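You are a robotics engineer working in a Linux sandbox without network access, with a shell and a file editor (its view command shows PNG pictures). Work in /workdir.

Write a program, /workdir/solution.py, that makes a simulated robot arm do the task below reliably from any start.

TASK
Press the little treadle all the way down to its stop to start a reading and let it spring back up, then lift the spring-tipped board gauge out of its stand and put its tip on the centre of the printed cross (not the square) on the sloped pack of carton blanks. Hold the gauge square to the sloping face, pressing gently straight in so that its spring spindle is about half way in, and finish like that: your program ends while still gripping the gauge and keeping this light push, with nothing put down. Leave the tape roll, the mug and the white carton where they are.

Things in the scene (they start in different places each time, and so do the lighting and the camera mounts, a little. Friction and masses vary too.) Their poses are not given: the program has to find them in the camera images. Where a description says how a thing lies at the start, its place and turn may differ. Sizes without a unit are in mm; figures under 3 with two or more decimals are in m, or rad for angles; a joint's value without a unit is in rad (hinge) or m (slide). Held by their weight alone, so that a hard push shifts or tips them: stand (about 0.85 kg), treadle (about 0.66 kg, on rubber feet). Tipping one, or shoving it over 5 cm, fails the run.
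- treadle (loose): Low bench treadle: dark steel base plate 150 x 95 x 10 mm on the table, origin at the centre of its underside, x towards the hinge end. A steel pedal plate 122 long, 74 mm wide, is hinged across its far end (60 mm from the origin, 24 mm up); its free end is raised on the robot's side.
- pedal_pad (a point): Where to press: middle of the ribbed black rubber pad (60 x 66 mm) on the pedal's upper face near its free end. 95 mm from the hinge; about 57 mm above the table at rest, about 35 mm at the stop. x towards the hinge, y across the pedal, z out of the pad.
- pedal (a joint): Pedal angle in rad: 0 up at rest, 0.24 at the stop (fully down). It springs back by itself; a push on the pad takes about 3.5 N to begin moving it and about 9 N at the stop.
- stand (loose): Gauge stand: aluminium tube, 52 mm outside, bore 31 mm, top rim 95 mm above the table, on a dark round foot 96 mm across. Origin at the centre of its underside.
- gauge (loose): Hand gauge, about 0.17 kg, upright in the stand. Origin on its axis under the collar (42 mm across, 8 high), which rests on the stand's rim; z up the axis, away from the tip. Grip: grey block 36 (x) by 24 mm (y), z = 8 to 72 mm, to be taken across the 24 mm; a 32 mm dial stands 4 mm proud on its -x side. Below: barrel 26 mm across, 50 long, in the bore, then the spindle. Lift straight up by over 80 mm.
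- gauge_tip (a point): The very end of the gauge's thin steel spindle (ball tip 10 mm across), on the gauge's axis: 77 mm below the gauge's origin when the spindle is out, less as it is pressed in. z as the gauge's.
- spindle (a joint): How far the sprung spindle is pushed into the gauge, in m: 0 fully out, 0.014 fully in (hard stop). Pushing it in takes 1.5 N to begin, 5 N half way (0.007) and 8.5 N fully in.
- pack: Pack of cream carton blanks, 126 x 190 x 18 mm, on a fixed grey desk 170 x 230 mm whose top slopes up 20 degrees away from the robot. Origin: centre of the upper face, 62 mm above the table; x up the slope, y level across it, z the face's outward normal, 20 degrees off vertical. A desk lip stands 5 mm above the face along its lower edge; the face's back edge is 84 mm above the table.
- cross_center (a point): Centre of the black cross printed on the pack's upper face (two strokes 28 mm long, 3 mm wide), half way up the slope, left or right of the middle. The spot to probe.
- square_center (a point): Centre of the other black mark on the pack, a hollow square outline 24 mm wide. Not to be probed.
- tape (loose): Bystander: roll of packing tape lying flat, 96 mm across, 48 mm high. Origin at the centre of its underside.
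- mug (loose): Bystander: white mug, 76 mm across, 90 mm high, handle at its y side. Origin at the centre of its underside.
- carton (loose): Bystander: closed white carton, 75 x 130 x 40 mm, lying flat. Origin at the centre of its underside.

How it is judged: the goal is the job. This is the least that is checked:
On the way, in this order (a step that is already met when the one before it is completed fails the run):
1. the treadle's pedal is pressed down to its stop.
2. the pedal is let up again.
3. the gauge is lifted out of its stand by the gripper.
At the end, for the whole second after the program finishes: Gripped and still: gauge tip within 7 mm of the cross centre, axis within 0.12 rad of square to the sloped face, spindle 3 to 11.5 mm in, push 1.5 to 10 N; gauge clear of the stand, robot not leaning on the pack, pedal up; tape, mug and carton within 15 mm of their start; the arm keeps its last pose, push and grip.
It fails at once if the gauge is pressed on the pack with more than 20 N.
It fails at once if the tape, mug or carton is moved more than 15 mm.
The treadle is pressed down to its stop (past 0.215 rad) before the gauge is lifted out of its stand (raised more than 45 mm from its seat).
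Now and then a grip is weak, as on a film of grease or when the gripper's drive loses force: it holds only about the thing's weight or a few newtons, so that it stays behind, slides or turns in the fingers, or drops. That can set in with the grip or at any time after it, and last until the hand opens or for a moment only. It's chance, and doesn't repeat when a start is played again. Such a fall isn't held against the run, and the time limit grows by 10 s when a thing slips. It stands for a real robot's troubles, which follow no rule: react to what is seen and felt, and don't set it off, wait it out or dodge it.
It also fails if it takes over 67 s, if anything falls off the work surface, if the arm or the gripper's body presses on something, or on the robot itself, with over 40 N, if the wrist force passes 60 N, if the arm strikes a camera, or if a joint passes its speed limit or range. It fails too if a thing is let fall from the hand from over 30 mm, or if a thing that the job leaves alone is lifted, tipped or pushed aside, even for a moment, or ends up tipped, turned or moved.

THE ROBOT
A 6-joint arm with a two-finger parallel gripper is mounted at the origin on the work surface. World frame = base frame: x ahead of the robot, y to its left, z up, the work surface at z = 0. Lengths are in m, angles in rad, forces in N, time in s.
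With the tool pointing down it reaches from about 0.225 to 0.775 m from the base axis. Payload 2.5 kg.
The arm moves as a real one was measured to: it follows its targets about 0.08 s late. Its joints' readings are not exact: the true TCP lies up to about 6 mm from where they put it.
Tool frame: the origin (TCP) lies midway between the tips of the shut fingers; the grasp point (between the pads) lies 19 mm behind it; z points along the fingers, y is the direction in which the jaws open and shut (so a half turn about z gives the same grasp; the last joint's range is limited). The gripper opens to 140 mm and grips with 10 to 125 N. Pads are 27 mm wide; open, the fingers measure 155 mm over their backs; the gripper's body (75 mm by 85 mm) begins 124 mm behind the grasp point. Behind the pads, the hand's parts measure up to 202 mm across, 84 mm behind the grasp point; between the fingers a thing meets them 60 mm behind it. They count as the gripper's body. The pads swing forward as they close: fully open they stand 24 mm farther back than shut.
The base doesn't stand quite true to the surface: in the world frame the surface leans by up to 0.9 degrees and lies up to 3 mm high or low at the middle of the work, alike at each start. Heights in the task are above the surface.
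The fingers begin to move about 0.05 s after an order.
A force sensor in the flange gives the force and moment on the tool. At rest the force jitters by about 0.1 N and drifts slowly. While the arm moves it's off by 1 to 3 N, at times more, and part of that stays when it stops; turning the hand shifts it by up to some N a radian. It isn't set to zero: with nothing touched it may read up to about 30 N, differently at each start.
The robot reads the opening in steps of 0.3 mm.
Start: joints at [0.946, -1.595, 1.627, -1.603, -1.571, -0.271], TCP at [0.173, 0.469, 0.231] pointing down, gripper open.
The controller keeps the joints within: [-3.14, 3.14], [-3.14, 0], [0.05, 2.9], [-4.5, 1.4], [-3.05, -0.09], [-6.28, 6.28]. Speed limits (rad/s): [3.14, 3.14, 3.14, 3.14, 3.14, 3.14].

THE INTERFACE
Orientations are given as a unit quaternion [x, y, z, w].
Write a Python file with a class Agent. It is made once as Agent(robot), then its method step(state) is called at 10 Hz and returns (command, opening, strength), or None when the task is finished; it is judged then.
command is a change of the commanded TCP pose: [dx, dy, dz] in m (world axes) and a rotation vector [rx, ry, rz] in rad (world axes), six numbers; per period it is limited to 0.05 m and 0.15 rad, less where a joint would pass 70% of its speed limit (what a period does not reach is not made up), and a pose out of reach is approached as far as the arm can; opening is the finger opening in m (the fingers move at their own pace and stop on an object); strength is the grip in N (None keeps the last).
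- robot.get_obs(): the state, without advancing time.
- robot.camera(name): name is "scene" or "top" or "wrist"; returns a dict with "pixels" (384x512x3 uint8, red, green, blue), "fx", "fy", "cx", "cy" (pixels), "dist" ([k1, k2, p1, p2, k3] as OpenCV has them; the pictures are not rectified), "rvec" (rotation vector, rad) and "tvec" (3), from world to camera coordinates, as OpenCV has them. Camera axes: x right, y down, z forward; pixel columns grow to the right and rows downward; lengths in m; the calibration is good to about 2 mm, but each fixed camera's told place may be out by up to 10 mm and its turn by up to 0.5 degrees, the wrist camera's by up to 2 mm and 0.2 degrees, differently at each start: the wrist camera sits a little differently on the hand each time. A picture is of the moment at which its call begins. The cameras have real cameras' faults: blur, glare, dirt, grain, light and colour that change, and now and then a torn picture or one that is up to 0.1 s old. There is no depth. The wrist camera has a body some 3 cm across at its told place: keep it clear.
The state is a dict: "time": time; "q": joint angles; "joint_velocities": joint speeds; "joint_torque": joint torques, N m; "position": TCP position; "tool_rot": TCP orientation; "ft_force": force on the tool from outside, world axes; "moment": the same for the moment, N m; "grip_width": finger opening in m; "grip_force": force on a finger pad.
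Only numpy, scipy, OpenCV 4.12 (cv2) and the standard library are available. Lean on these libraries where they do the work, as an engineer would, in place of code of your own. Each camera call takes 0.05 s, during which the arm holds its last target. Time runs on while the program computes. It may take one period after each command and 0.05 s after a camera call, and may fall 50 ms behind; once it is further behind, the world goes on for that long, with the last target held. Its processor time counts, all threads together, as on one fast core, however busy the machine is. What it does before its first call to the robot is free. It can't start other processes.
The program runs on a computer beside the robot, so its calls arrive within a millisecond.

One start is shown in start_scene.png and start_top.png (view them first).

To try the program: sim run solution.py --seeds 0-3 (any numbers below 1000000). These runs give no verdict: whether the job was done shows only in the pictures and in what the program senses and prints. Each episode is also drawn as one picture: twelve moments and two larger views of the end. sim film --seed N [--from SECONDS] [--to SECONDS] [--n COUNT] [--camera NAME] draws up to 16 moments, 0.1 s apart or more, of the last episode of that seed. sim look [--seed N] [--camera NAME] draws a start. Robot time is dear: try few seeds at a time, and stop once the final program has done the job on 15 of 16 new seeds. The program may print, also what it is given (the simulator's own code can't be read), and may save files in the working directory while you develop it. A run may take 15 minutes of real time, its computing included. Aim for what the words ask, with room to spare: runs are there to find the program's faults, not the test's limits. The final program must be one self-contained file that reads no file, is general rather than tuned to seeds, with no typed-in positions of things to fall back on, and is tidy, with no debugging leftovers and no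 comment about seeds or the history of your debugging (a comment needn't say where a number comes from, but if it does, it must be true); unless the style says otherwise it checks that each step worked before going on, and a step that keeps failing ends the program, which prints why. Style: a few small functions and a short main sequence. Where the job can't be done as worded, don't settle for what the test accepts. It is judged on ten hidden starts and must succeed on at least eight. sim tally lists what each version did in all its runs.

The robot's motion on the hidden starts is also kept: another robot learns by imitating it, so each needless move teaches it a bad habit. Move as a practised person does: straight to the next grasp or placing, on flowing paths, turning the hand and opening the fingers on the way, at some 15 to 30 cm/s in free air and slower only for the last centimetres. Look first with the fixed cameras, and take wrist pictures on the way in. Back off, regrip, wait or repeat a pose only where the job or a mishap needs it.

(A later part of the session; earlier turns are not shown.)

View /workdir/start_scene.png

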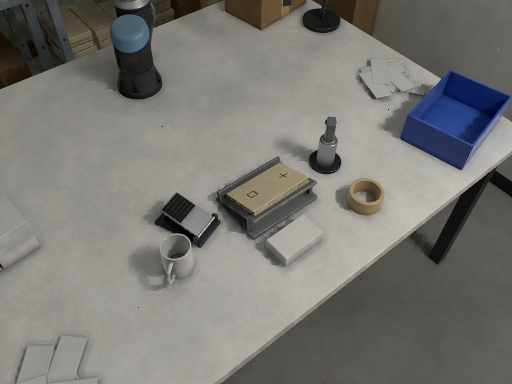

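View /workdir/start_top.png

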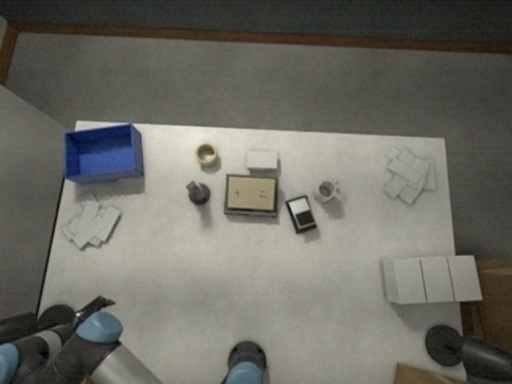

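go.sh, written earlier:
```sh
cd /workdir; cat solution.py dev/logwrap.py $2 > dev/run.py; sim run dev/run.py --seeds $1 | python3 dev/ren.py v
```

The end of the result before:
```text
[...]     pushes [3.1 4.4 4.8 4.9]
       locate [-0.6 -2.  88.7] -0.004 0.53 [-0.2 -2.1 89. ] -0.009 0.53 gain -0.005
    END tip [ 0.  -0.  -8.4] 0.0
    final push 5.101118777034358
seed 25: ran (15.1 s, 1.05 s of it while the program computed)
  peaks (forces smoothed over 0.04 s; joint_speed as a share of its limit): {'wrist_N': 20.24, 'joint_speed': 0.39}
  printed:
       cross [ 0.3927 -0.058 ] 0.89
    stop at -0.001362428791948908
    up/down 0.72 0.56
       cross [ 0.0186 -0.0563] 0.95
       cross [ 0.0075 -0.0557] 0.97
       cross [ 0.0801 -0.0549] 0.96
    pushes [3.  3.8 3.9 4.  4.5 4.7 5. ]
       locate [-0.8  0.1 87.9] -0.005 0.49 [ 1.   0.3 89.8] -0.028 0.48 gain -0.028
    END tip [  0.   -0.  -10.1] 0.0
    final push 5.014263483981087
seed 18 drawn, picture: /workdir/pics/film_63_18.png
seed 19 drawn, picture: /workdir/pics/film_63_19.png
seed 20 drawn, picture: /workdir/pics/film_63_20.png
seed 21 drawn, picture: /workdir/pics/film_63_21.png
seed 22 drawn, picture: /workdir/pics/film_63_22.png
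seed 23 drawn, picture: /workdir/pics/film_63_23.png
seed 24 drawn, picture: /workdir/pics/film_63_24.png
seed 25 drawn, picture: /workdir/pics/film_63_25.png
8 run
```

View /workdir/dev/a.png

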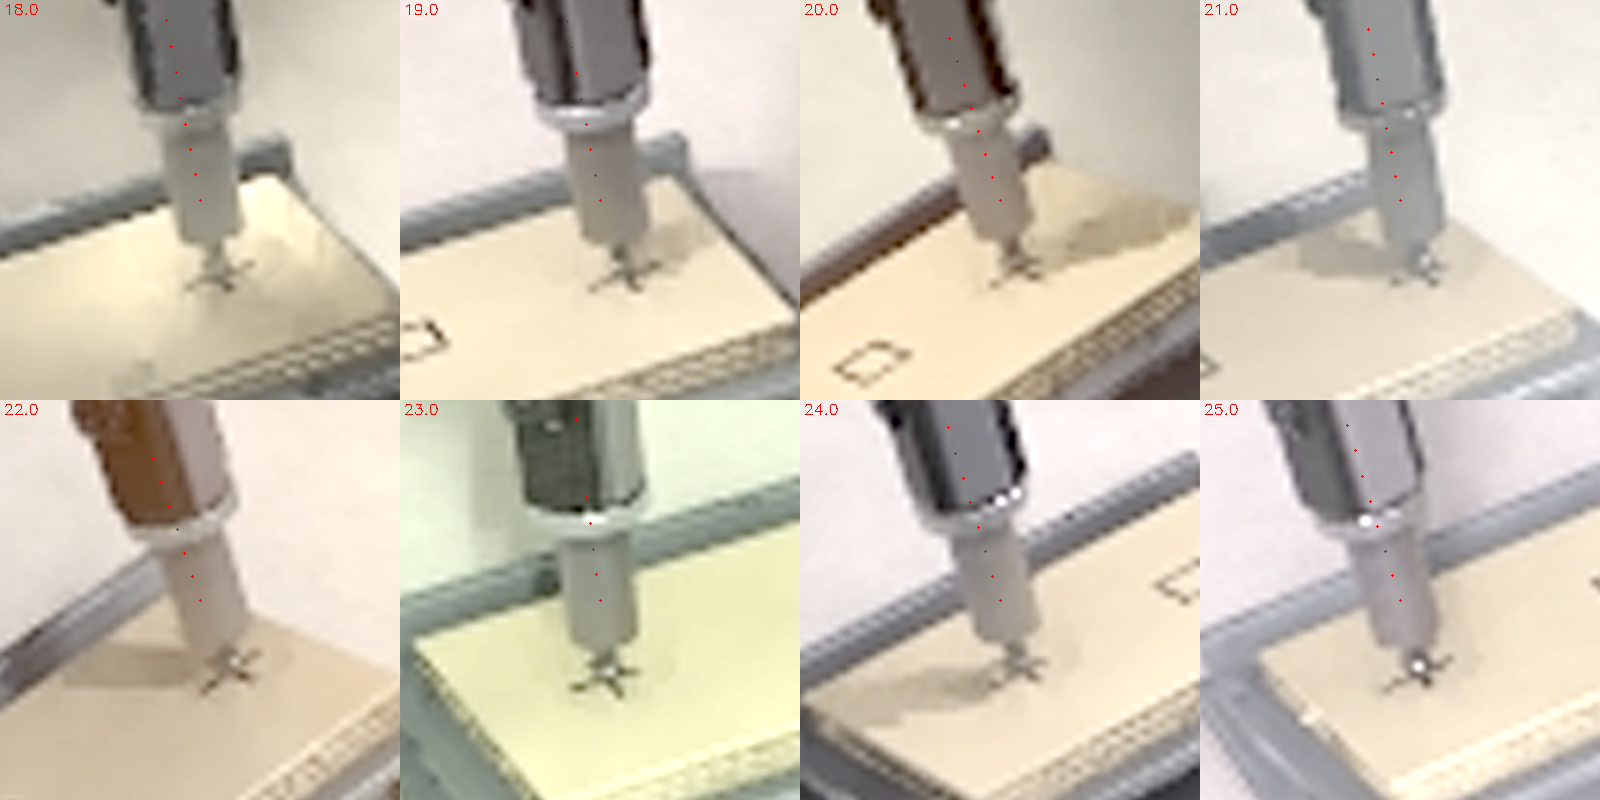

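```bash
cd /workdir && cp solution.py dev/work.py && cat -n solution.py | sed -n 1,340p
```

```bash
cd /workdir && cat -n solution.py | sed -n 340,720p
```

```bash
cd /workdir && head -80 dev/out.txt; cat dev/go.sh; ls dev; sim tally | tail -30
```

```text
     1	"""Press the treadle, lift the gauge out of its stand and hold it on the printed cross.
     2	
     3	Things are found by laying the edges of simple solid models on the edges in the pictures: first
     4	with the two fixed cameras, then with the wrist camera on the way in. Both pushes end by feel.
     5	"""
     6	from collections import deque
     7	from itertools import count
     8	
     9	import cv2
    10	import numpy as np
    11	from numpy.linalg import inv, norm
    12	from scipy import ndimage
    13	from scipy.spatial.transform import Rotation
    14	
    15	cv2.setNumThreads(1)
    16	X, Y, Z = np.eye(3)
    17	HALF_WAY, SPRING = 5.0, 500.0       # the spindle's push half way in (N), and its rate (N/m)
    18	OVER_STAND = 0.015                  # this close to the stand's axis the hand counts as over it
    19	
    20	
    21	class Failed(Exception):
    22	    """The job cannot go on."""
    23	
    24	
    25	class Slipped(Exception):
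    26	    """The gauge has moved in the fingers, or left them."""
    27	
    28	
    29	# ---------------------------------------------------------------- poses (4 x 4 matrices)
    30	
    31	def pose(x=0.0, y=0.0, z=0.0, turn=(0.0, 0.0, 0.0)):
    32	    T = np.eye(4)
    33	    T[:3, :3] = cv2.Rodrigues(np.asarray(turn, float))[0]
    34	    T[:3, 3] = x, y, z
    35	    return T
    36	
    37	
    38	def twist(move):
    39	    return pose(*move[:3], turn=move[3:])
    40	
    41	
    42	def apply(T, points):
    43	    return points @ T[:3, :3].T + T[:3, 3]
    44	
    45	
    46	def turn_of(T):
    47	    return Rotation.from_matrix(T[:3, :3]).as_rotvec()
    48	
    49	
    50	def middle(poses):
    51	    """Median of poses that lie close together."""
    52	    steps = [inv(poses[-1]) @ T for T in poses]
    53	    return poses[-1] @ twist(np.median([np.r_[T[:3, 3], turn_of(T)] for T in steps], 0))
    54	
    55	
    56	def span(half, step):
    57	    return np.arange(-round(half / step), round(half / step) + 1) * step
    58	
    59	
    60	def turns(axis, half, step):
    61	    return [pose(turn=angle * axis) for angle in span(half, step)]
    62	
    63	
    64	def grid(xs, ys, zs=(0,)):
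    65	    return np.stack(np.meshgrid(xs, ys, zs, indexing="ij"), -1).reshape(-1, 3)
    66	
    67	
    68	# ---------------------------------------------------------------- shapes (lists of convex solids)
    69	
    70	def prism(outline, low, high, place, sharp):
    71	    """A solid as its bounding planes and the short pieces of its edges. A piece is a row of
    72	    [middle, extent, normal of one face, normal of the other face, whether the edge is sharp]."""
    73	    corners = np.c_[outline, np.zeros(len(outline))]
    74	    sides = np.roll(corners, -1, 0) - corners
    75	    normals = np.cross(sides, Z) / norm(sides, axis=1)[:, None]
    76	    pieces = []
    77	    for corner, side, normal, previous in zip(corners, sides, normals, np.roll(normals, 1, 0)):
    78	        for z, edge, other, crease in ((low, side, -Z, 1), (high, side, Z, 1), (low, (high - low) * Z, previous, sharp)):
    79	            n = int(np.clip(norm(edge) / 0.003, 1, 30))
    80	            vectors = np.array([edge / n, normal, other]) @ place[:3, :3].T
    81	            pieces += [np.r_[apply(place, corner + z * Z + (k + 0.5) / n * edge), vectors.ravel(), crease]
    82	                       for k in range(n)]
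    83	    planes = np.vstack([np.c_[normals, -(normals * corners).sum(1)], np.r_[Z, -high], np.r_[-Z, low]])
    84	    return planes @ inv(place), np.array(pieces)
    85	
    86	
    87	def box(length, width, low, high, place=pose()):
    88	    return prism(np.array([[1, 1], [-1, 1], [-1, -1], [1, -1]]) * [length / 2, width / 2], low, high, place, True)
    89	
    90	
    91	def cylinder(across, low, high, place=pose()):
    92	    angles = np.linspace(0, 2 * np.pi, 24, endpoint=False)
    93	    return prism(np.c_[np.cos(angles), np.sin(angles)] * across / 2, low, high, place, False)
    94	
    95	
    96	def treadle_shape(pedal):
    97	    """Base, pedal plate and pad. Here and below, bevelled parts are sized as they look in the pictures."""
    98	    return [box(0.148, 0.0945, 0, 0.010), box(0.122, 0.073, -0.002, 0.004, pedal @ pose(-0.061)),
    99	            box(0.060, 0.0655, 0.004, 0.008, pedal @ pose(-0.089))]
   100	
   101	
   102	def gauge_shape(place):
   103	    """Grip block, collar, dial, barrel and spindle. The gauge's frame is at the middle of the block."""
   104	    return [box(0.0335, 0.0225, -0.032, 0.032, place), cylinder(0.041, -0.040, -0.033, place),
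   105	            cylinder(0.032, -0.022, -0.016, place @ pose(z=0.008, turn=Y * np.pi / 2)),
   106	            cylinder(0.025, -0.090, -0.040, place), cylinder(0.008, -0.117, -0.090, place)]
   107	
   108	
   109	def visible_edges(shape, eye, screens):
   110	    """Middles and extents of the edge pieces seen from eye, past the shape itself and further solids."""
   111	    pieces = np.vstack([edges for _, edges in shape])
   112	    one, other = (((eye - pieces[:, :3]) * pieces[:, k:k + 3]).sum(1) > 0 for k in (6, 9))
   113	    pieces = pieces[(one != other) | (one & (pieces[:, 12] > 0))]
   114	    for planes in [planes for planes, _ in shape] + screens:
   115	        outside = pieces[:, :3] @ planes[:, :3].T + planes[:, 3] + 0.0003
   116	        rate = (eye - pieces[:, :3]) @ planes[:, :3].T + 1e-12
   117	        enter = np.where(rate < 0, -outside / rate, 0).max(1)
   118	        leave = np.where(rate > 0, -outside / rate, 1).min(1)
   119	        pieces = pieces[enter >= leave]
   120	    return pieces[:, :3], pieces[:, 3:6]
   121	
   122	
   123	PEDAL_UP = pose(0.060, 0, 0.024, turn=Y * 0.275)            # in the treadle's frame
   124	PEDAL_DOWN = PEDAL_UP @ pose(turn=Y * -0.24)
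   125	PAD = np.array([-0.090, 0, 0.008])                          # in the pedal's frame
   126	FACE = pose(z=0.062, turn=Y * np.radians(-20))              # in the desk's frame
   127	SEAT = pose(z=0.135)                                        # of the gauge, in the stand's frame
   128	TIP = pose(z=-0.117)                                        # in the gauge's frame
   129	DOWN = pose(turn=X * np.pi)                                 # the hand pointing down
   130	
   131	TREADLE, PRESSED_TREADLE = treadle_shape(PEDAL_UP), treadle_shape(PEDAL_DOWN)
   132	DESK = [box(0.126, 0.190, -0.018, 0, FACE), box(0.152, 0.216, -0.026, -0.018, FACE),
   133	        box(0.008, 0.212, -0.018, 0.005, FACE @ pose(-0.081))]
   134	PACK_FACE = [box(0.126, 0.190, -0.0001, 0, FACE)]
   135	GAUGE = gauge_shape(pose())
   136	GAUGE_BODY = GAUGE[:4]                                      # without the spindle, whose length changes
   137	STAND = [cylinder(0.0965, 0, 0.010), cylinder(0.051, 0.010, 0.095)]
   138	LOADED_STAND = STAND + gauge_shape(SEAT)[:3]
   139	FINGER = [box(0.027, 0.008, -0.070, 0, pose(y=0.004)), box(0.036, 0.026, -0.150, -0.068, pose(y=0.010))]
   140	
   141	
   142	# ---------------------------------------------------------------- pictures
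   143	
   144	def contrast(step, level):
   145	    """How clear a colour step is at that brightness, from 0 to 1."""
   146	    return step / (step + 0.08 * (level + 25))
   147	
   148	
   149	def edge_maps(image):
   150	    """Clearness of the edges in each of 8 directions, one map below the other."""
   151	    gx, gy = (cv2.Sobel(image, cv2.CV_32F, *order, scale=1 / 8) for order in ((1, 0), (0, 1)))
   152	    xx, xy, yy, level = (cv2.transform(v, np.full((1, 3), 1 / 3)) for v in (gx * gx, gx * gy, gy * gy, image))
   153	    clear = contrast(np.sqrt(xx + yy), level) / (xx + yy + 1)
   154	    doubled = np.arange(8, dtype=np.float32) * np.pi / 4
   155	    maps = [clear * np.maximum((xx - yy) * np.cos(a) + 2 * xy * np.sin(a), 0) for a in doubled]
   156	    return cv2.GaussianBlur(np.vstack(maps), (0, 0), 0.8)
   157	
   158	
   159	class View:
   160	    """One picture, its camera, and where the hand was when it was taken."""
   161	
   162	    def __init__(self, shot, tool, opening):
   163	        self.focal, self.centre = np.array([shot["fx"], shot["fy"]]), np.array([shot["cx"], shot["cy"]])
   164	        self.from_world = pose(*shot["tvec"], turn=shot["rvec"])
   165	        lens = np.vstack([np.c_[np.diag(self.focal), self.centre], Z])
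   166	        pixels = cv2.undistort(shot["pixels"], lens, shot["dist"]) if np.any(shot["dist"]) else shot["pixels"]
   167	        self.image = cv2.GaussianBlur(np.float32(pixels), (0, 0), 0.6)
   168	        self.maps = edge_maps(self.image)
   169	        self.tool = tool
   170	        self.fingers = [planes @ inv(tool @ pose(turn=Z * side) @ pose(y=opening / 2 + 0.001))
   171	                        for planes, _ in FINGER for side in (0, np.pi)]
   172	
   173	    def project(self, points, T):
   174	        p = apply(self.from_world @ T, points)
   175	        return p[:, :2] / np.maximum(p[:, 2:], 0.01) * self.focal + self.centre
   176	
   177	    def sample(self, pixels):
   178	        return cv2.remap(self.image, np.float32(pixels), None, cv2.INTER_LINEAR, borderMode=cv2.BORDER_REPLICATE)
   179	
   180	    def edges(self, shape, T, count):
   181	        """Points spread evenly over what is seen of a shape's edges at pose T: in the shape's
   182	        frame, as pixels, and the edges' normals in the picture."""
   183	        points, extents = visible_edges(shape, inv(self.from_world @ T)[:3, 3], [f @ T for f in self.fingers])
   184	        if len(points) == 0:
   185	            points, extents = np.zeros((1, 3)), 0.001 * X[None]
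   186	        along = self.project(points + extents, T) - self.project(points, T)
   187	        lengths = norm(along, axis=1) + 1e-9
   188	        some = np.searchsorted(lengths.cumsum(), (np.arange(count) + 0.5) / count * lengths.sum())
   189	        return points[some], self.project(points[some], T), along[some, ::-1] * [-1, 1] / lengths[some, None]
   190	
   191	    def match(self, shape, T, shifts, count=100):
   192	        """How well a shape's edges lie on the picture's (0 to 1), at pose T moved by each of shifts."""
   193	        points, _, normals = self.edges(shape, T, count)
   194	        rows = np.round(np.arctan2(normals[:, 1], normals[:, 0]) * 8 / np.pi) % 8 * len(self.image)
   195	        p = np.float32(apply(self.from_world @ T, points).T)[:, :, None]
   196	        p = p + np.float32(self.from_world[:3, :3] @ shifts.T)[:, None]
   197	        u, v = (p[k] / p[2] * float(self.focal[k]) + float(self.centre[k]) for k in (0, 1))
   198	        v = np.clip(v, 0, len(self.image) - 1) + np.float32(rows)[:, None]
   199	        return cv2.remap(self.maps, u, v, cv2.INTER_LINEAR).mean(0)
   200	
   201	    def nearest_edges(self, pixels, normals, reach):
   202	        """Offset of the picture's edge along each normal, and its weight (0 to 1)."""
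   203	        offsets = span(2 * reach + 1.5, 0.5)
   204	        line = self.sample(pixels[:, None] + offsets[:, None] * normals[:, None])
   205	        step = norm(line[:, 2:] - line[:, :-2], axis=2) / np.sqrt(3)
   206	        left, peak, right = step[:, :-2], step[:, 1:-1], step[:, 2:]
   207	        where = offsets[2:-2] + 0.25 * np.clip((right - left) / np.maximum(2 * peak - left - right, 1e-3), -1, 1)
   208	        weight = contrast(peak, line[:, 2:-2].mean(2)) * (peak > left) * (peak >= right)
   209	        weight = weight * np.exp(-0.5 * (where / reach) ** 2)
   210	        chosen = np.arange(len(pixels)), weight.argmax(1)
   211	        return where[chosen], weight[chosen]
   212	
   213	    def residuals(self, shape, T, reach):
   214	        """Weighted offsets of a shape's edges, how small moves of T change them, and the mean weight."""
   215	        points, pixels, normals = self.edges(shape, T, 150)
   216	        offsets, weights = self.nearest_edges(pixels, normals, reach)
   217	        slopes = [((self.project(points, T @ twist(d)) - pixels) * normals).sum(1) / 1e-4 for d in 1e-4 * np.eye(6)]
   218	        return offsets * weights, (slopes * weights).T, weights.mean()
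   219	
   220	
   221	def best(views, shape, poses, shifts):
   222	    """The best match for a shape among poses, each moved by each of shifts."""
   223	    scores = np.array([sum(view.match(shape, T, shifts) for view in views) for T in poses])
   224	    k, i = np.unravel_index(scores.argmax(), scores.shape)
   225	    return pose(*shifts[i]) @ poses[k]
   226	
   227	
   228	def fit(views, shape, T, spread):
   229	    """Move pose T until the shape's edges lie on the pictures'; spread is how far it may be out
   230	    along and about its own axes. Returns the pose and how clearly it is seen (0 to 1)."""
   231	    moved, stiffness = np.zeros(6), 1 / np.maximum(spread, 1e-6)
   232	    for reach in (2, 1.5, 1, 0.8):
   233	        offsets, slopes, clear = zip(*(view.residuals(shape, T, reach) for view in views))
   234	        change = np.linalg.lstsq(np.vstack([*slopes, np.diag(stiffness)]),
   235	                                 np.concatenate([*offsets, -moved * stiffness]), rcond=None)[0]
   236	        T, moved = T @ twist(change), moved + change
   237	    return T, np.mean(clear)
   238	
   239	
   240	def search(views, name, shape, yaws, taken=()):
   241	    """Find a shape anywhere on the table ahead of the robot, in two views that may disagree by
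   242	    some 2 cm. taken lists circles (pose, radius) where it cannot be."""
   243	    cell, ahead = 0.006, 0.52
   244	    xs, ys = span(0.25, cell), span(0.12, cell)
   245	    strips, total = span(0.5, len(ys) * cell), 0
   246	    for view, slack in zip(views, (1, 9)):
   247	        scores = [np.hstack([view.match(shape, pose(ahead, y) @ yaw, grid(xs, ys), 50).reshape(len(xs), -1)
   248	                             for y in strips]) for yaw in yaws]
   249	        total = total + ndimage.maximum_filter(np.array(scores), (1, slack, slack)) / 2
   250	    places = grid(ahead + xs, (strips[:, None] + ys).ravel())
   251	    total = total.reshape(len(yaws), -1)
   252	    for T, radius in taken:
   253	        total[:, norm(places - T[:3, 3], axis=1) < radius] = 0
   254	    k, i = np.unravel_index(total.argmax(), total.shape)
   255	    search.info = total.max(), total[:, norm(places - places[i], axis=1) > .06].max()  # DEBUG
   256	    if total.max() < 0.25:
   257	        raise Failed(f"the fixed cameras do not show the {name}")
   258	    return pose(*places[i]) @ yaws[k]
   259	
   260	
   261	# ---------------------------------------------------------------- things
   262	
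   263	NEARBY = grid(span(0.045, 0.003), span(0.045, 0.003))
   264	ON_TABLE = [0.01, 0.01, 0.005, 0, 0, 0.2]
   265	
   266	
   267	class Thing:
   268	    """Something on the table, whose pose gets sharper with each wrist picture."""
   269	
   270	    def __init__(self, name, shape, T, yaws, fine_shape=None):
   271	        self.name, self.pose, self.yaws, self.seen = name, T, yaws, [T]
   272	        self.shape, self.fine_shape = shape, fine_shape or shape
   273	
   274	    def see(self, view):
   275	        T = best([view], self.shape, [self.pose @ yaw for yaw in self.yaws], NEARBY)
   276	        T, clear = fit([view], self.fine_shape, T, ON_TABLE)
   277	        print(self.name, (T[:3, 3] * 1000).round(1), turn_of(T)[2].round(3), round(clear, 2))  # DEBUG
   278	        if clear < 0.25:
   279	            return False
   280	        self.seen.append(T)
   281	        if len(self.seen) >= 3:
   282	            self.pose = middle(self.seen[-5:])
   283	        return True
   284	
   285	    def check_seen(self):
   286	        if len(self.seen) < 3:
   287	            raise Failed(f"the wrist camera does not see the {self.name}")
   288	
   289	
   290	class Pack(Thing):
   291	    """The pack, and how far left of its middle the cross is."""
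   292	
   293	    def __init__(self, T, scene):
   294	        super().__init__("pack", DESK, T, turns(Z, 0.05, 0.05), PACK_FACE)
   295	        self.crosses = []
   296	        self.find_cross(scene, fit([scene], DESK, best([scene], DESK, [T], NEARBY), ON_TABLE)[0])
   297	
   298	    def see(self, view):
   299	        if super().see(view):
   300	            self.find_cross(view, self.seen[-1])
   301	
   302	    def find_cross(self, view, T):
   303	        """Match a drawn cross along the middle of the face, rectified to 1 mm a pixel."""
   304	        xs, ys = span(0.026, 0.001), span(0.095, 0.001)
   305	        face = view.sample(view.project(grid(xs, ys), T @ FACE).reshape(len(xs), -1, 2)).mean(2)
   306	        a, b = np.abs(np.mgrid[-18:19, -18:19])
   307	        cross = cv2.GaussianBlur(np.float32((np.minimum(a, b) > 1) | (np.maximum(a, b) > 14)), (0, 0), 1.7)
   308	        score = cv2.matchTemplate(face, cross, cv2.TM_CCOEFF_NORMED)
   309	        if score.max() > 0.78:
   310	            column = ndimage.center_of_mass(np.maximum(score - 0.9 * score.max(), 0))[1]
   311	            aside = abs(inv(view.from_world @ T)[1, 3])
   312	            self.crosses.append((aside, ys[18] + 0.001 * column))
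   313	            print('   cross', np.round(self.crosses[-1], 4), score.max().round(2))  # DEBUG
   314	
   315	    @property
   316	    def cross(self):
   317	        """Pose of the cross, from the three pictures that looked least from the side."""
   318	        across = np.median([y for _, y in sorted(self.crosses)[:3]]) if self.crosses else 0
   319	        return self.pose @ FACE @ pose(y=across)
   320	
   321	
   322	class Table:
   323	    """The treadle, the stand with its gauge and the pack, as first found with the fixed cameras."""
   324	
   325	    def __init__(self, arm):
   326	        views = [arm.look("top"), arm.look("scene")]
   327	        self.first_edges = views[1].maps
   328	        desk = search(views, "pack", DESK, turns(Z, 0.6, 0.1))
   329	        treadle = search(views, "treadle", TREADLE, turns(Z, 1.05, 0.15), [(desk, 0.14)])
   330	        stand = search(views, "stand", STAND, [pose()], [(desk, 0.14), (treadle, 0.09)])
   331	        stand = max((stand @ yaw for yaw in turns(Z, 1.5, 0.1)),
   332	                    key=lambda T: sum(view.match(LOADED_STAND, T, NEARBY).max() for view in views))
   333	        self.pack = Pack(desk, views[1])
   334	        self.treadle = Thing("treadle", TREADLE, treadle, turns(Z, 0.08, 0.08))
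   335	        self.stand = Thing("gauge", LOADED_STAND, stand, turns(Z, 0.8, 0.16))
   336	
   337	    def both_views(self, arm):
   338	        """A wrist and a scene picture, the latter shifted to agree about the stand or the pack, whichever is nearer."""
   339	        wrist, scene = arm.look(), arm.look("scene")
   340	        thing, shape = min((self.stand, STAND), (self.pack, DESK), key=lambda pair: arm.distance(pair[0]))
```

```text
   340	        thing, shape = min((self.stand, STAND), (self.pack, DESK), key=lambda pair: arm.distance(pair[0]))
   341	        seen = fit([scene], shape, best([scene], shape, [thing.pose], NEARBY), [0.01, 0.01, 0, 0, 0, 0])[0]
   342	        scene.from_world = scene.from_world @ pose(*(seen - thing.pose)[:3, 3])
   343	        return [wrist, scene]
   344	
   345	
   346	class Grip:
   347	    """The gauge's pose in the hand. Between the pads it can only slide, and turn about the hand's y."""
   348	
   349	    def __init__(self, arm, held):
   350	        self.arm, self.width = arm, arm.width
   351	        self.reset(held)
   352	
   353	    def reset(self, held):
   354	        self.held, self.seen, self.usual = held, [held], 0.0
   355	
   356	    @property
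   357	    def empty(self):
   358	        return self.arm.width < self.width - 0.008
   359	
   360	    def in_place(self, views):
   361	        """The pose, and how clearly it is seen, if the gauge has not slipped."""
   362	        held = self.seen[0]
   363	        T, clear = fit(views, GAUGE_BODY, views[0].tool @ held, np.r_[0.002, 0.002, 0.001, 0.01 * np.abs(held[1, :3])])
   364	        return inv(views[0].tool) @ T, clear
   365	
   366	    def slipped(self, views, angles, sideways):
   367	        """The same if it has turned by one of angles, slid along its axis and shifted by up to sideways."""
   368	        T, about = views[0].tool @ self.held, self.held[1, :3]
   369	        shifts = grid(span(sideways, 0.0015), [0], span(0.064, 0.002)) @ np.array([np.cross(about, Z), about, Z])
   370	        shifts = shifts[apply(self.held, shifts)[:, 2] > -0.045] @ T[:3, :3].T
   371	        T = best(views, GAUGE_BODY, [T @ pose(turn=angle * about) for angle in angles], shifts)
   372	        T, clear = fit(views, GAUGE_BODY, T, np.r_[0.002, 0.002, 0.002, 0.03 * np.abs(about)])
   373	        return inv(views[0].tool) @ T, clear
   374	
   375	    def feel(self):
   376	        if self.empty:
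   377	            raise Slipped("the gauge has left the fingers")
   378	
   379	    def watch(self):
   380	        """Take and return a wrist picture; raise Slipped if it and the next show that the gauge has moved."""
   381	        self.feel()
   382	        for _ in range(2):
   383	            view = self.arm.look()
   384	            same, clear = self.in_place([view])
   385	            moved, clearer = self.slipped([view], span(0.15, 0.05), 0)
   386	            print('   held %.1f' % self.arm.state['time'], *['%s %s %.2f' % (((G @ TIP)[:3, 3] * 1000).round(1), turn_of(DOWN @ G)[1].round(3), q) for G, q in ((same, clear), (moved, clearer))], round(self.arm.state['grip_force']))  # DEBUG
   387	            if clear > max(clearer - 0.1, 0.65 * self.usual):
   388	                self.usual += 0.4 * (clear - self.usual)
   389	                self.seen.append(same)
   390	                self.held = middle(self.seen[-5:])
   391	                return view
   392	        raise Slipped("the gauge has moved in the fingers")
   393	
   394	    def locate(self, table, margin=0.0, doubt=lambda held: 0.0):
   395	        """With the hand at rest, find the gauge in it from two sides. A pose counts by how clearly it is
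   396	        seen, less doubt(pose). The old pose stands unless beaten by margin; a new one is the median of three."""
   397	        poses = []
   398	        for _ in range(3):
   399	            views = table.both_views(self.arm)
   400	            (same, clear), (moved, clearer) = self.in_place(views), self.slipped(views, span(0.4, 0.04), 0.027)
   401	            gain = clearer - doubt(moved) - clear + doubt(same)
   402	            print('   locate', *['%s %s %.2f' % (((G @ TIP)[:3, 3] * 1000).round(1), turn_of(DOWN @ G)[1].round(3), q) for G, q in ((same, clear), (moved, clearer))], 'gain %.3f' % gain)  # DEBUG
   403	            if gain < margin and clear > 0.3 and not poses:
   404	                return
   405	            poses.append(moved if gain > 0 else same)
   406	        self.reset(middle(poses))
   407	
   408	
   409	# ---------------------------------------------------------------- the arm
   410	
   411	class Arm:
   412	    """Moves are generators of commands. A lead point runs along straight lines and the hand
   413	    follows the mean of its last four poses, which rounds corners and eases starts and stops."""
   414	
   415	    def __init__(self, robot):
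   416	        self.robot, self.opening, self.strength = robot, 0.14, 60.0
   417	        self.forces = deque(maxlen=6)
   418	        self.sense(robot.get_obs())
   419	        self.target = self.tool
   420	        self.halt()
   421	
   422	    def sense(self, state):
   423	        self.state = state
   424	        self.tool = pose(*state["position"], turn=Rotation.from_quat(state["tool_rot"]).as_rotvec())
   425	        self.force, self.width = state["ft_force"], state["grip_width"]
   426	
   427	    def look(self, camera="wrist"):
   428	        self.sense(self.robot.get_obs())
   429	        return View(self.robot.camera(camera), self.tool, self.width)
   430	
   431	    @property
   432	    def lead(self):
   433	        return self.leads[-1]
   434	
   435	    def halt(self, at=None):
   436	        """Drop the easing, so that the hand stops at once: where it is, or at a pose close by."""
   437	        self.leads = deque([self.target if at is None else at] * 4, maxlen=4)
   438	
   439	    def step(self, goal, speed):
   440	        """One period's command on the way to goal."""
   441	        self.forces.append(self.force)
   442	        lead = self.lead
   443	        shift, turn = (goal - lead)[:3, 3], turn_of(goal @ inv(lead))
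   444	        periods = max(norm(shift) / (0.1 * speed), norm(turn) / 0.12, 1)
   445	        self.leads.append(pose(*lead[:3, 3] + shift / periods, turn=turn / periods) @ pose(turn=turn_of(lead)))
   446	        self.arrived = periods == 1
   447	        mean = np.mean(self.leads, 0)
   448	        old, self.target = self.target, pose(*mean[:3, 3], turn=turn_of(mean))
   449	        return np.r_[(self.target - old)[:3, 3], turn_of(self.target @ inv(old))], self.opening, self.strength
   450	
   451	    def move(self, goal, speed=0.29, watch=lambda: None):
   452	        """Lead the hand to goal(), which may shift as watch(), called every other period, sees more."""
   453	        for period in range(100):
   454	            yield self.step(goal(), speed)
   455	            if period % 2:
   456	                watch()
   457	            if self.arrived:
   458	                return
   459	
   460	    def wait(self, periods):
   461	        for _ in range(periods):
   462	            yield self.step(self.lead, 1)
   463	
   464	    def stop(self):
   465	        """Come to rest, and go on from where the hand really is."""
   466	        self.halt()
   467	        yield from self.wait(3)
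   468	        self.target = self.tool
   469	        self.halt()
   470	
   471	    def distance(self, thing):
   472	        return norm((self.tool - thing.pose)[:2, 3])
   473	
   474	    def glance(self, thing, within):
   475	        """Take a wrist picture of a thing if the hand is nearly above it."""
   476	        if self.distance(thing) < within:
   477	            thing.see(self.look())
   478	
   479	
   480	# ---------------------------------------------------------------- the job
   481	
   482	def press_treadle(arm, treadle):
   483	    """Push the pad along its arc with shut fingers until the stop is felt, then let it come up."""
   484	    def on_pad(pedal, above=0.0):
   485	        return treadle.pose @ pose(*apply(pedal, PAD) + above * Z) @ DOWN
   486	
   487	    arm.opening = 0.0
   488	    yield from arm.move(lambda: on_pad(PEDAL_UP, 0.095), watch=lambda: arm.glance(treadle, 0.15))
   489	    yield from arm.move(lambda: on_pad(PEDAL_UP, 0.020), 0.2, lambda: arm.glance(treadle, 0.15))
   490	    treadle.check_seen()
   491	    stop, zero = on_pad(PEDAL_DOWN), np.median(arm.forces, 0)
   492	    while (arm.force - zero)[2] < 13:
   493	        left = (arm.lead - stop)[2, 3]
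   494	        if left < -0.015:
   495	            raise Failed("the pedal's stop is not felt")
   496	        yield arm.step(stop if left > 0.002 else pose(z=-0.02) @ stop, np.clip(4 * (left - 0.003), 0.01, 0.1))
   497	    arm.halt()
   498	    print('stop at', (arm.tool - stop)[2, 3])  # DEBUG
   499	    if (arm.tool - stop)[2, 3] > 0.010:
   500	        raise Failed("the pedal is blocked before its stop")
   501	    yield from arm.move(lambda: on_pad(PEDAL_UP, 0.075), 0.25)
   502	    check_pedal_up(arm, treadle)
   503	
   504	
   505	def check_pedal_up(arm, treadle):
   506	    shifts = grid(span(0.006, 0.002), span(0.006, 0.002), span(0.024, 0.004))
   507	    for _ in range(3):
   508	        views = [arm.look()]
   509	        up, down = (fit(views, shape, best(views, shape, [treadle.pose], shifts), ON_TABLE)[1]
   510	                    for shape in (TREADLE, PRESSED_TREADLE))
   511	        print('up/down', round(up, 2), round(down, 2))  # DEBUG
   512	        if up > down - 0.04:
   513	            return
   514	    raise Failed("the pedal has not come up")
   515	
   516	
   517	def close_on(arm, gauge):
   518	    """Shut the fingers on the gauge, which is at the given pose."""
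   519	    yield from arm.wait(2)
   520	    arm.opening = 0.0
   521	    for _ in range(8):
   522	        before = arm.width
   523	        yield from arm.wait(1)
   524	        if arm.state["grip_force"] > 0.8 * arm.strength or abs(arm.width - before) < 0.001:
   525	            break
   526	    if arm.width < 0.018:
   527	        raise Slipped("the fingers have missed the gauge")
   528	    return Grip(arm, inv(arm.tool) @ gauge)
   529	
   530	
   531	def take_from_stand(arm, table):
   532	    """Take the block from above, with the fingertips just short of the collar."""
   533	    def over(height):
   534	        return table.stand.pose @ SEAT @ pose(z=-0.028 + height) @ DOWN
   535	
   536	    def watch():
   537	        if len(table.pack.crosses) < 4 and abs((arm.tool - table.pack.pose)[1, 3]) < 0.09:
   538	            table.pack.see(arm.look())
   539	        arm.glance(table.stand, 0.10)
   540	
   541	    arm.opening = 0.065
   542	    if arm.distance(table.stand) > OVER_STAND:
   543	        yield from arm.move(lambda: over(0.115), watch=watch)
   544	        yield from arm.move(lambda: over(0.035), 0.19, watch)
   545	    else:
   546	        yield from arm.wait(2)
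   547	        for _ in range(3):
   548	            yield from arm.wait(1)
   549	            watch()
   550	    table.stand.check_seen()
   551	    yield from arm.move(lambda: over(0), 0.1, watch)
   552	    return (yield from close_on(arm, table.stand.pose @ SEAT))
   553	
   554	
   555	def find_fallen(views, near, yaws, reach):
   556	    """The gauge lying on any of its four sides near a level pose: as a level pose whose x points to
   557	    the tip, and as it really lies."""
   558	    sides = [pose(turn=-Y * (np.pi / 2 + 0.07)) @ pose(turn=Z * k * np.pi / 2) for k in range(4)]
   559	    offsets = span(reach, min(0.006, reach / 8))
   560	    T = best(views, GAUGE, [near @ yaw @ side for yaw in yaws for side in sides], grid(offsets, offsets))
   561	    T, clear = fit(views, GAUGE, T, [0.003, 0.003, 0.004, 0.05, 0.05, 0])
   562	    print('fallen', (T[:3, 3] * 1000).round(1), T[:3, 2].round(2), T[2, :2].round(2), clear)  # DEBUG
   563	    if clear < 0.25:
   564	        raise Failed("the fallen gauge is not seen lying on the table")
   565	    return pose(*T[:2, 3], near[2, 3], turn=Z * np.arctan2(-T[1, 2], -T[0, 2])), T
   566	
   567	
   568	def strain(hand):
   569	    """Zero where the wrist of a hand at this pose is well within the arm's reach."""
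   570	    reach = norm(apply(hand, -0.36 * Z)[:2])
   571	    return 20 * max(0, reach - 0.70, 0.26 - reach)
   572	
   573	
   574	def take_from_table(arm, table):
   575	    """Find the fallen gauge and take its block, the hand leaning towards the tip as far as the arm allows."""
   576	    def hand(lean, back):
   577	        return spot @ pose(0.008, 0, 0.0135 * np.sin(lean) - 0.012, turn=-Y * lean) @ pose(z=back) @ DOWN
   578	
   579	    arm.opening = 0.14
   580	    x, y, z = arm.tool[:3, 3]
   581	    raised = pose(z=max(0, 0.16 - z)) @ arm.tool
   582	    yield from arm.move(lambda: raised)
   583	    yield from arm.move(lambda: pose(max(x - 0.14, 0.28), y, 0.24) @ DOWN)
   584	    yield from arm.wait(4)
   585	    views = table.both_views(arm)
   586	    views[1].maps = 2 * (views[1].maps - table.first_edges)         # only edges that are new
   587	    spot, _ = find_fallen(views, pose(x - 0.06, y, table.pack.pose[2, 3] + 0.019), turns(Z, np.pi, 0.17), 0.24)
   588	
   589	    lean = min(np.linspace(0.8, 0, 9), key=lambda lean: strain(hand(lean, 0.06)))
   590	    arm.opening = 0.07
   591	    yield from arm.move(lambda: pose(z=0.08) @ hand(lean, 0.06))
   592	    yield from arm.move(lambda: hand(lean, 0.06), 0.2)
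   593	    yield from arm.wait(2)
   594	    yield from arm.stop()
   595	    spot, gauge = find_fallen([arm.look()], spot, turns(Z, 0.2, 0.05), 0.018)
   596	    yield from arm.move(lambda: hand(lean, 0.04), 0.1)
   597	    yield from arm.move(lambda: hand(lean, 0), 0.08)
   598	    return (yield from close_on(arm, gauge))
   599	
   600	
   601	def height_in_stand(arm, grip, stand):
   602	    """How far the held gauge is above its seat; infinite once its barrel is clear of the bore."""
   603	    x, y, z = (inv(stand.pose @ SEAT) @ arm.tool @ grip.held)[:3, 3]
   604	    return z if np.hypot(x, y) < OVER_STAND and z < 0.045 else np.inf
   605	
   606	
   607	def lift(arm, grip, stand):
   608	    """Raise the gauge straight up until its tip is clear of the stand and of everything else."""
   609	    def watch():
   610	        if arm.state["grip_force"] < arm.strength / 2 and height_in_stand(arm, grip, stand) < np.inf:
   611	            raise Slipped("the grip is weak")
   612	        grip.watch()
   613	
   614	    top = pose(z=max(0, 0.135 - (arm.lead @ grip.held @ TIP)[2, 3])) @ arm.lead
   615	    yield from arm.move(lambda: top, 0.22, watch)
   616	
   617	
   618	class Aim:
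   619	    """The held gauge in relation to the cross."""
   620	
   621	    def __init__(self, arm, grip, pack):
   622	        self.arm, self.grip, self.pack = arm, grip, pack
   623	        self.normal = pack.cross[:3, 2]
   624	        self.spin = min(turns(Z, np.pi, 0.05), key=self.effort)
   625	
   626	    def effort(self, spin):
   627	        hand = self.pack.cross @ spin @ inv(self.grip.held @ TIP)
   628	        return norm(turn_of(inv(hand) @ self.arm.tool)) + strain(hand)
   629	
   630	    def tip(self, hand):
   631	        """The tip's pose, spindle out, in the frame of the cross."""
   632	        return inv(self.pack.cross) @ hand @ self.grip.held @ TIP
   633	
   634	    def hand(self, gap):
   635	        """The hand's pose that holds the gauge square to the face, with the tip that far from the cross."""
   636	        return self.pack.cross @ self.spin @ pose(z=gap) @ inv(self.grip.held @ TIP)
   637	
   638	    def watch(self):
   639	        view = self.grip.watch()
   640	        eye = inv(view.from_world @ self.pack.pose @ FACE)[:3, 3]
   641	        if eye[2] > np.cos(0.6) * norm(eye):        # seen more aslant, the pack's sides pass for its face
   642	            self.pack.see(view)
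   643	
   644	    def depth_error(self, held):
   645	        """With the spindle felt to be half way in: how far from the face that pose in the hand puts the tip."""
   646	        return abs((inv(self.pack.cross) @ self.arm.tool @ held @ TIP)[2, 3] + 0.007)
   647	
   648	    def on_target(self, table):
   649	        self.grip.locate(table, 0.045, lambda held: 12 * self.depth_error(held))
   650	        tip = self.tip(self.arm.tool)
   651	        print('END tip', (tip[:3, 3] * 1000).round(1), np.arccos(tip[2, 2]).round(3))  # DEBUG
   652	        return norm(tip[:2, 3]) < 0.004 and np.arccos(tip[2, 2]) < 0.07 and self.depth_error(self.grip.held) < 0.008
   653	
   654	
   655	def touch(arm, aim):
   656	    """Go in, ever slower, until the spindle is felt. Returns the force reading from before that."""
   657	    for period in count():
   658	        gap = aim.tip(arm.tool)[2, 3]
   659	        speed = np.clip(3.5 * (gap - 0.022), 0.025, 0.12)
   660	        zero = np.median(list(arm.forces)[:-1], 0)
   661	        if (arm.force - zero) @ aim.normal > 2 + 25 * speed:
   662	            arm.halt()
   663	            return zero
   664	        if gap < -0.020 or period > 60:
   665	            raise Slipped("the tip does not meet the pack")
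   666	        aim.grip.feel()
   667	        if period % 2 and gap > 0.008:
   668	            aim.watch()
   669	        yield arm.step(aim.hand(aim.tip(arm.lead)[2, 3] - 0.1 * speed), 0.2)
   670	
   671	
   672	def press(arm, aim, zero):
   673	    """Move along the axis until the push is that of the spindle half way in."""
   674	    normal, pushes, goals = aim.normal, [], []
   675	    for _ in range(70):
   676	        aim.grip.feel()
   677	        pushes.append((arm.force - zero) @ normal)
   678	        goals.append(arm.tool[:3, 3] @ normal - (HALF_WAY - pushes[-1]) / SPRING)
   679	        if len(pushes) > 3 and abs(np.mean(pushes[-3:]) - HALF_WAY) < 0.5 and np.ptp(pushes[-3:]) < 1:
   680	            print('pushes', np.round(pushes, 1))  # DEBUG
   681	            return
   682	        left = np.mean(goals[-3:]) - arm.target[:3, 3] @ normal
   683	        arm.halt(pose(*normal * np.clip(0.7 * left, -0.0025, 0.006)) @ arm.target)
   684	        yield from arm.wait(1)
   685	    raise Slipped("the push does not settle")
   686	
   687	
   688	def back_off(arm, aim):
   689	    yield from arm.stop()
   690	    clear = pose(*0.025 * aim.normal) @ arm.target
   691	    yield from arm.move(lambda: clear, 0.1)
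   692	    yield from arm.move(lambda: aim.hand(0.02), 0.1)
   693	    yield from arm.wait(4)
   694	
   695	
   696	def probe(arm, grip, table):
   697	    """Carry the gauge to the cross and press it on; back off and aim again if it is not on target."""
   698	    aim = Aim(arm, grip, table.pack)
   699	    yield from arm.move(lambda: aim.hand(0.055), watch=aim.watch)
   700	    if not table.pack.crosses:
   701	        raise Failed("the cross is not seen on the pack")
   702	    for attempt in range(4):
   703	        if attempt:
   704	            yield from back_off(arm, aim)
   705	        zero = yield from touch(arm, aim)
   706	        yield from press(arm, aim, zero)
   707	        if aim.on_target(table):
   708	            print('final push', (arm.force - zero) @ aim.normal)  # DEBUG
   709	            if abs((arm.force - zero) @ aim.normal - HALF_WAY) > 1:
   710	                yield from press(arm, aim, zero)
   711	            return
   712	    raise Failed("the gauge does not stay on the cross")
   713	
   714	
   715	def recover(arm, grip, table):
   716	    """Stop after a slip and see where the gauge is. Returns the grip to go on with, or else how to get one."""
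   717	    yield from arm.stop()
   718	    if grip is None:
   719	        return None, take_from_table
   720	    if grip.empty:
```

```text
seed 18: ran (15.92 s, 1.48 s of it while the program computed)
  peaks (forces smoothed over 0.04 s; joint_speed as a share of its limit): {'wrist_N': 16.99, 'joint_speed': 0.25}
  printed:
    treadle [481.3 450.7   5.7] 0.661 0.58
    treadle [481.2 449.6   1.5] 0.667 0.57
    treadle [480.8 449.    2.2] 0.665 0.58
    stop at -0.0007817281215410921
    up/down 0.6 0.54
    pack [520.9 -11.1   3.8] -0.236 0.69
       cross [0.0854 0.047 ] 0.83
    pack [519.9 -11.8   4.3] -0.238 0.73
       cross [0.0258 0.0475] 0.89
    pack [519.1 -12.3   4.4] -0.239 0.72
       cross [0.0341 0.0475] 0.91
    gauge [ 531.2 -238.9    2.3] -0.352 0.45
    gauge [ 530.3 -239.     2.6] -0.337 0.4
    gauge [ 529.8 -238.7    4.3] -0.331 0.45
    gauge [ 529.2 -238.7    4.8] -0.345 0.44
    gauge [ 529.  -238.4    5. ] -0.359 0.45
    gauge [ 528.9 -238.3    5.9] -0.342 0.47
       held 9.2 [-1.4  0.7 88.2] 0.001 0.47 [-5.5  0.5 85.6] 0.042 0.51 58
       held 9.5 [-1.3  0.7 88.3] -0.0 0.49 [-1.3  0.7 88. ] 0.001 0.48 58
       held 9.8 [-1.8  0.9 88.4] 0.003 0.44 [-4.9  0.8 87.1] 0.032 0.46 58
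       held 10.0 [-1.8  1.  88.4] 0.002 0.43 [-4.7  0.9 86.8] 0.031 0.46 58
       held 10.2 [-1.5  0.9 88.4] -0.0 0.44 [-1.5  0.9 88.5] -0.002 0.45 58
       held 10.5 [-1.1  0.7 88.2] -0.007 0.43 [-0.5  0.9 87.4] -0.011 0.44 59
       held 10.8 [-1.1  1.9 88.6] 0.002 0.20 [ -2.6   0.9 110.2] 0.007 0.24 59
       held 10.8 [-1.9  0.9 89. ] 0.006 0.44 [-1.9  1.  89.6] 0.001 0.44 59
    pack [518.8 -12.    3.8] -0.237 0.68
       cross [0.0473 0.0474] 0.96
       held 11.1 [-1.9  0.8 88.9] 0.006 0.46 [-2.5  1.  90.3] 0.006 0.46 59
    pack [519.3 -11.4   5. ] -0.236 0.67
       cross [0.0069 0.0475] 0.96
       held 11.2 [-1.1  0.5 88.8] 0.005 0.33 [-6.6  0.7 86.3] 0.044 0.47 64
       held 11.2 [-0.8  0.5 88.1] 0.001 0.35 [-7.   0.6 86.6] 0.047 0.48 64
    At 11.2 s the gauge has moved in the fingers.
       locate [-1.5  1.3 89.3] -0.0 0.45 [-7.1  1.3 91.3] 0.03 0.52 gain 0.077
       locate [-1.4  1.2 89.2] -0.0 0.44 [-7.1  1.2 91.2] 0.032 0.52 gain 0.077
       locate [-1.4  1.2 89.3] -0.001 0.44 [-7.1  1.2 91.3] 0.031 0.52 gain 0.076
    height inf
       held 12.4 [-7.   1.2 90.9] 0.031 0.50 [-7.   1.1 89.9] 0.035 0.50 64
       held 12.6 [-7.1  1.2 90.9] 0.032 0.50 [-7.2  1.1 89.9] 0.037 0.50 64
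    pack [519.8 -10.9   5.3] -0.237 0.69
       held 12.9 [-7.4  1.2 91. ] 0.035 0.49 [-9.9  1.1 89.6] 0.059 0.46 64
    pack [519.8 -10.7   5.1] -0.236 0.69
       held 13.1 [-7.3  1.3 91. ] 0.034 0.51 [-9.9  1.2 89.7] 0.059 0.49 64
    pack [519.8 -10.7   5.3] -0.236 0.67
       held 13.4 [-7.5  1.2 91. ] 0.035 0.51 [-10.    1.1  89.7] 0.06 0.49 64
    pack [519.6 -10.8   5.6] -0.234 0.69
    pushes [2.8 4.  4.8 4.8]
       locate [-7.7  0.8 91.2] 0.037 0.52 [-9.5  0.8 90.8] 0.053 0.52 gain 0.005
    END tip [ 0.3 -0.  -9.8] 0.001
    final push 4.849839705192795
seed 19: ran (18.37 s, 1.88 s of it while the program computed)
  peaks (forces smoothed over 0.04 s; joint_speed as a share of its limit): {'wrist_N': 21.28, 'joint_speed': 0.33}
  printed:
       cross [0.2583 0.0558] 0.9
    treadle [ 438.  -413.7    3.4] 0.378 0.52
    treadle [ 436.8 -413.6    1.8] 0.375 0.54
    treadle [ 436.1 -414.     2.7] 0.368 0.62
    treadle [ 435.4 -413.9    4. ] 0.366 0.64
    stop at 0.0015649685437020694
    up/down 0.68 0.6
    pack [562.8 -59.8   7.6] -0.247 0.71
       cross [0.0012 0.0532] 0.97
    pack [564.1 -58.7   6.8] -0.248 0.71
       cross [0.0531 0.0528] 0.96
    pack [564.9 -58.    7.4] -0.251 0.64
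       cross [0.1078 0.053 ] 0.97
    gauge [ 6.009e+02  3.342e+02 -6.000e-01] -0.031 0.34
    gauge [599.2 323.    1.5] -0.005 0.51
    gauge [599.1 322.7   1.3] -0.028 0.55
    gauge [599.  322.5   2.1] -0.034 0.55
    gauge [598.9 322.3   2.2] -0.046 0.56
       held 12.0 [-1.1 -0.8 88.7] 0.002 0.46 [-9.7 -1.1 84.6] 0.083 0.46 58
       held 12.3 [-0.3 -0.8 88.7] -0.003 0.49 [-0.2 -0.8 88.7] -0.004 0.49 58
       held 12.5 [-0.7 -0.8 88.6] -0.0 0.46 [-6.3 -1.  86.6] 0.049 0.44 58
       held 12.8 [-0.8 -0.8 88.5] 0.001 0.47 [-5.9 -0.9 86.1] 0.048 0.44 58
       held 13.0 [-0.7 -0.7 88.8] -0.001 0.46 [-0.6 -0.8 88.4] -0.001 0.46 58
       held 13.3 [-0.4 -0.8 88.6] -0.002 0.44 [-0.3 -0.8 88.4] -0.002 0.45 58
cd /workdir; cat solution.py dev/logwrap.py $2 > dev/run.py; sim run dev/run.py --seeds $1 | python3 dev/ren.py v
a.png
b.png
d0
d1
drop.py
ed.py
ends.py
go.sh
grab.py
lib.py
logwrap.py
m.py
main1.py
o_scene0.png
o_scene1.png
o_top0.png
o_top1.png
out.txt
pl.py
ren.py
run.py
slack.py
t1.py
t2.py
tour.py
util.py
vis.py
wip.py
work.py
version 1, dev/grab.py: 2 runs, on seeds 0-1; peak wrist force 0 N, highest fall 0 mm, largest shift of a thing to be left alone 0 mm
version 2, dev/grab.py: 24 runs, on seeds 0-23; peak wrist force 0 N, highest fall 0 mm, largest shift of a thing to be left alone 0 mm
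version 3, dev/tour.py: 1 runs, on seeds 0; peak wrist force 2 N, highest fall 0 mm, largest shift of a thing to be left alone 0 mm
version 4, dev/run.py: 2 runs, on seeds 0-1; peak wrist force 26 N, highest fall 0 mm, largest shift of a thing to be left alone 0 mm
version 5, dev/run.py: 4 runs, on seeds 2-5; peak wrist force 23 N, highest fall 0 mm, largest shift of a thing to be left alone 0 mm
version 6, dev/run.py: 6 runs, on seeds 6-11; peak wrist force 27 N, highest fall 58 mm, largest shift of a thing to be left alone 0 mm
version 7, dev/run.py: 4 runs, on seeds 6-9; peak wrist force 27 N, highest fall 106 mm, largest shift of a thing to be left alone 0 mm
version 8, dev/run.py: 6 runs, on seeds 6-11; peak wrist force 27 N, highest fall 108 mm, largest shift of a thing to be left alone 0 mm
version 9, dev/run.py: 6 runs, on seeds 12-17; peak wrist force 22 N, highest fall 52 mm, largest shift of a thing to be left alone 0 mm
version 10, dev/run.py: 8 runs, on seeds 18-25; peak wrist force 21 N, highest fall 0 mm, largest shift of a thing to be left alone 0 mm
The program as it stands hasn't run.
```

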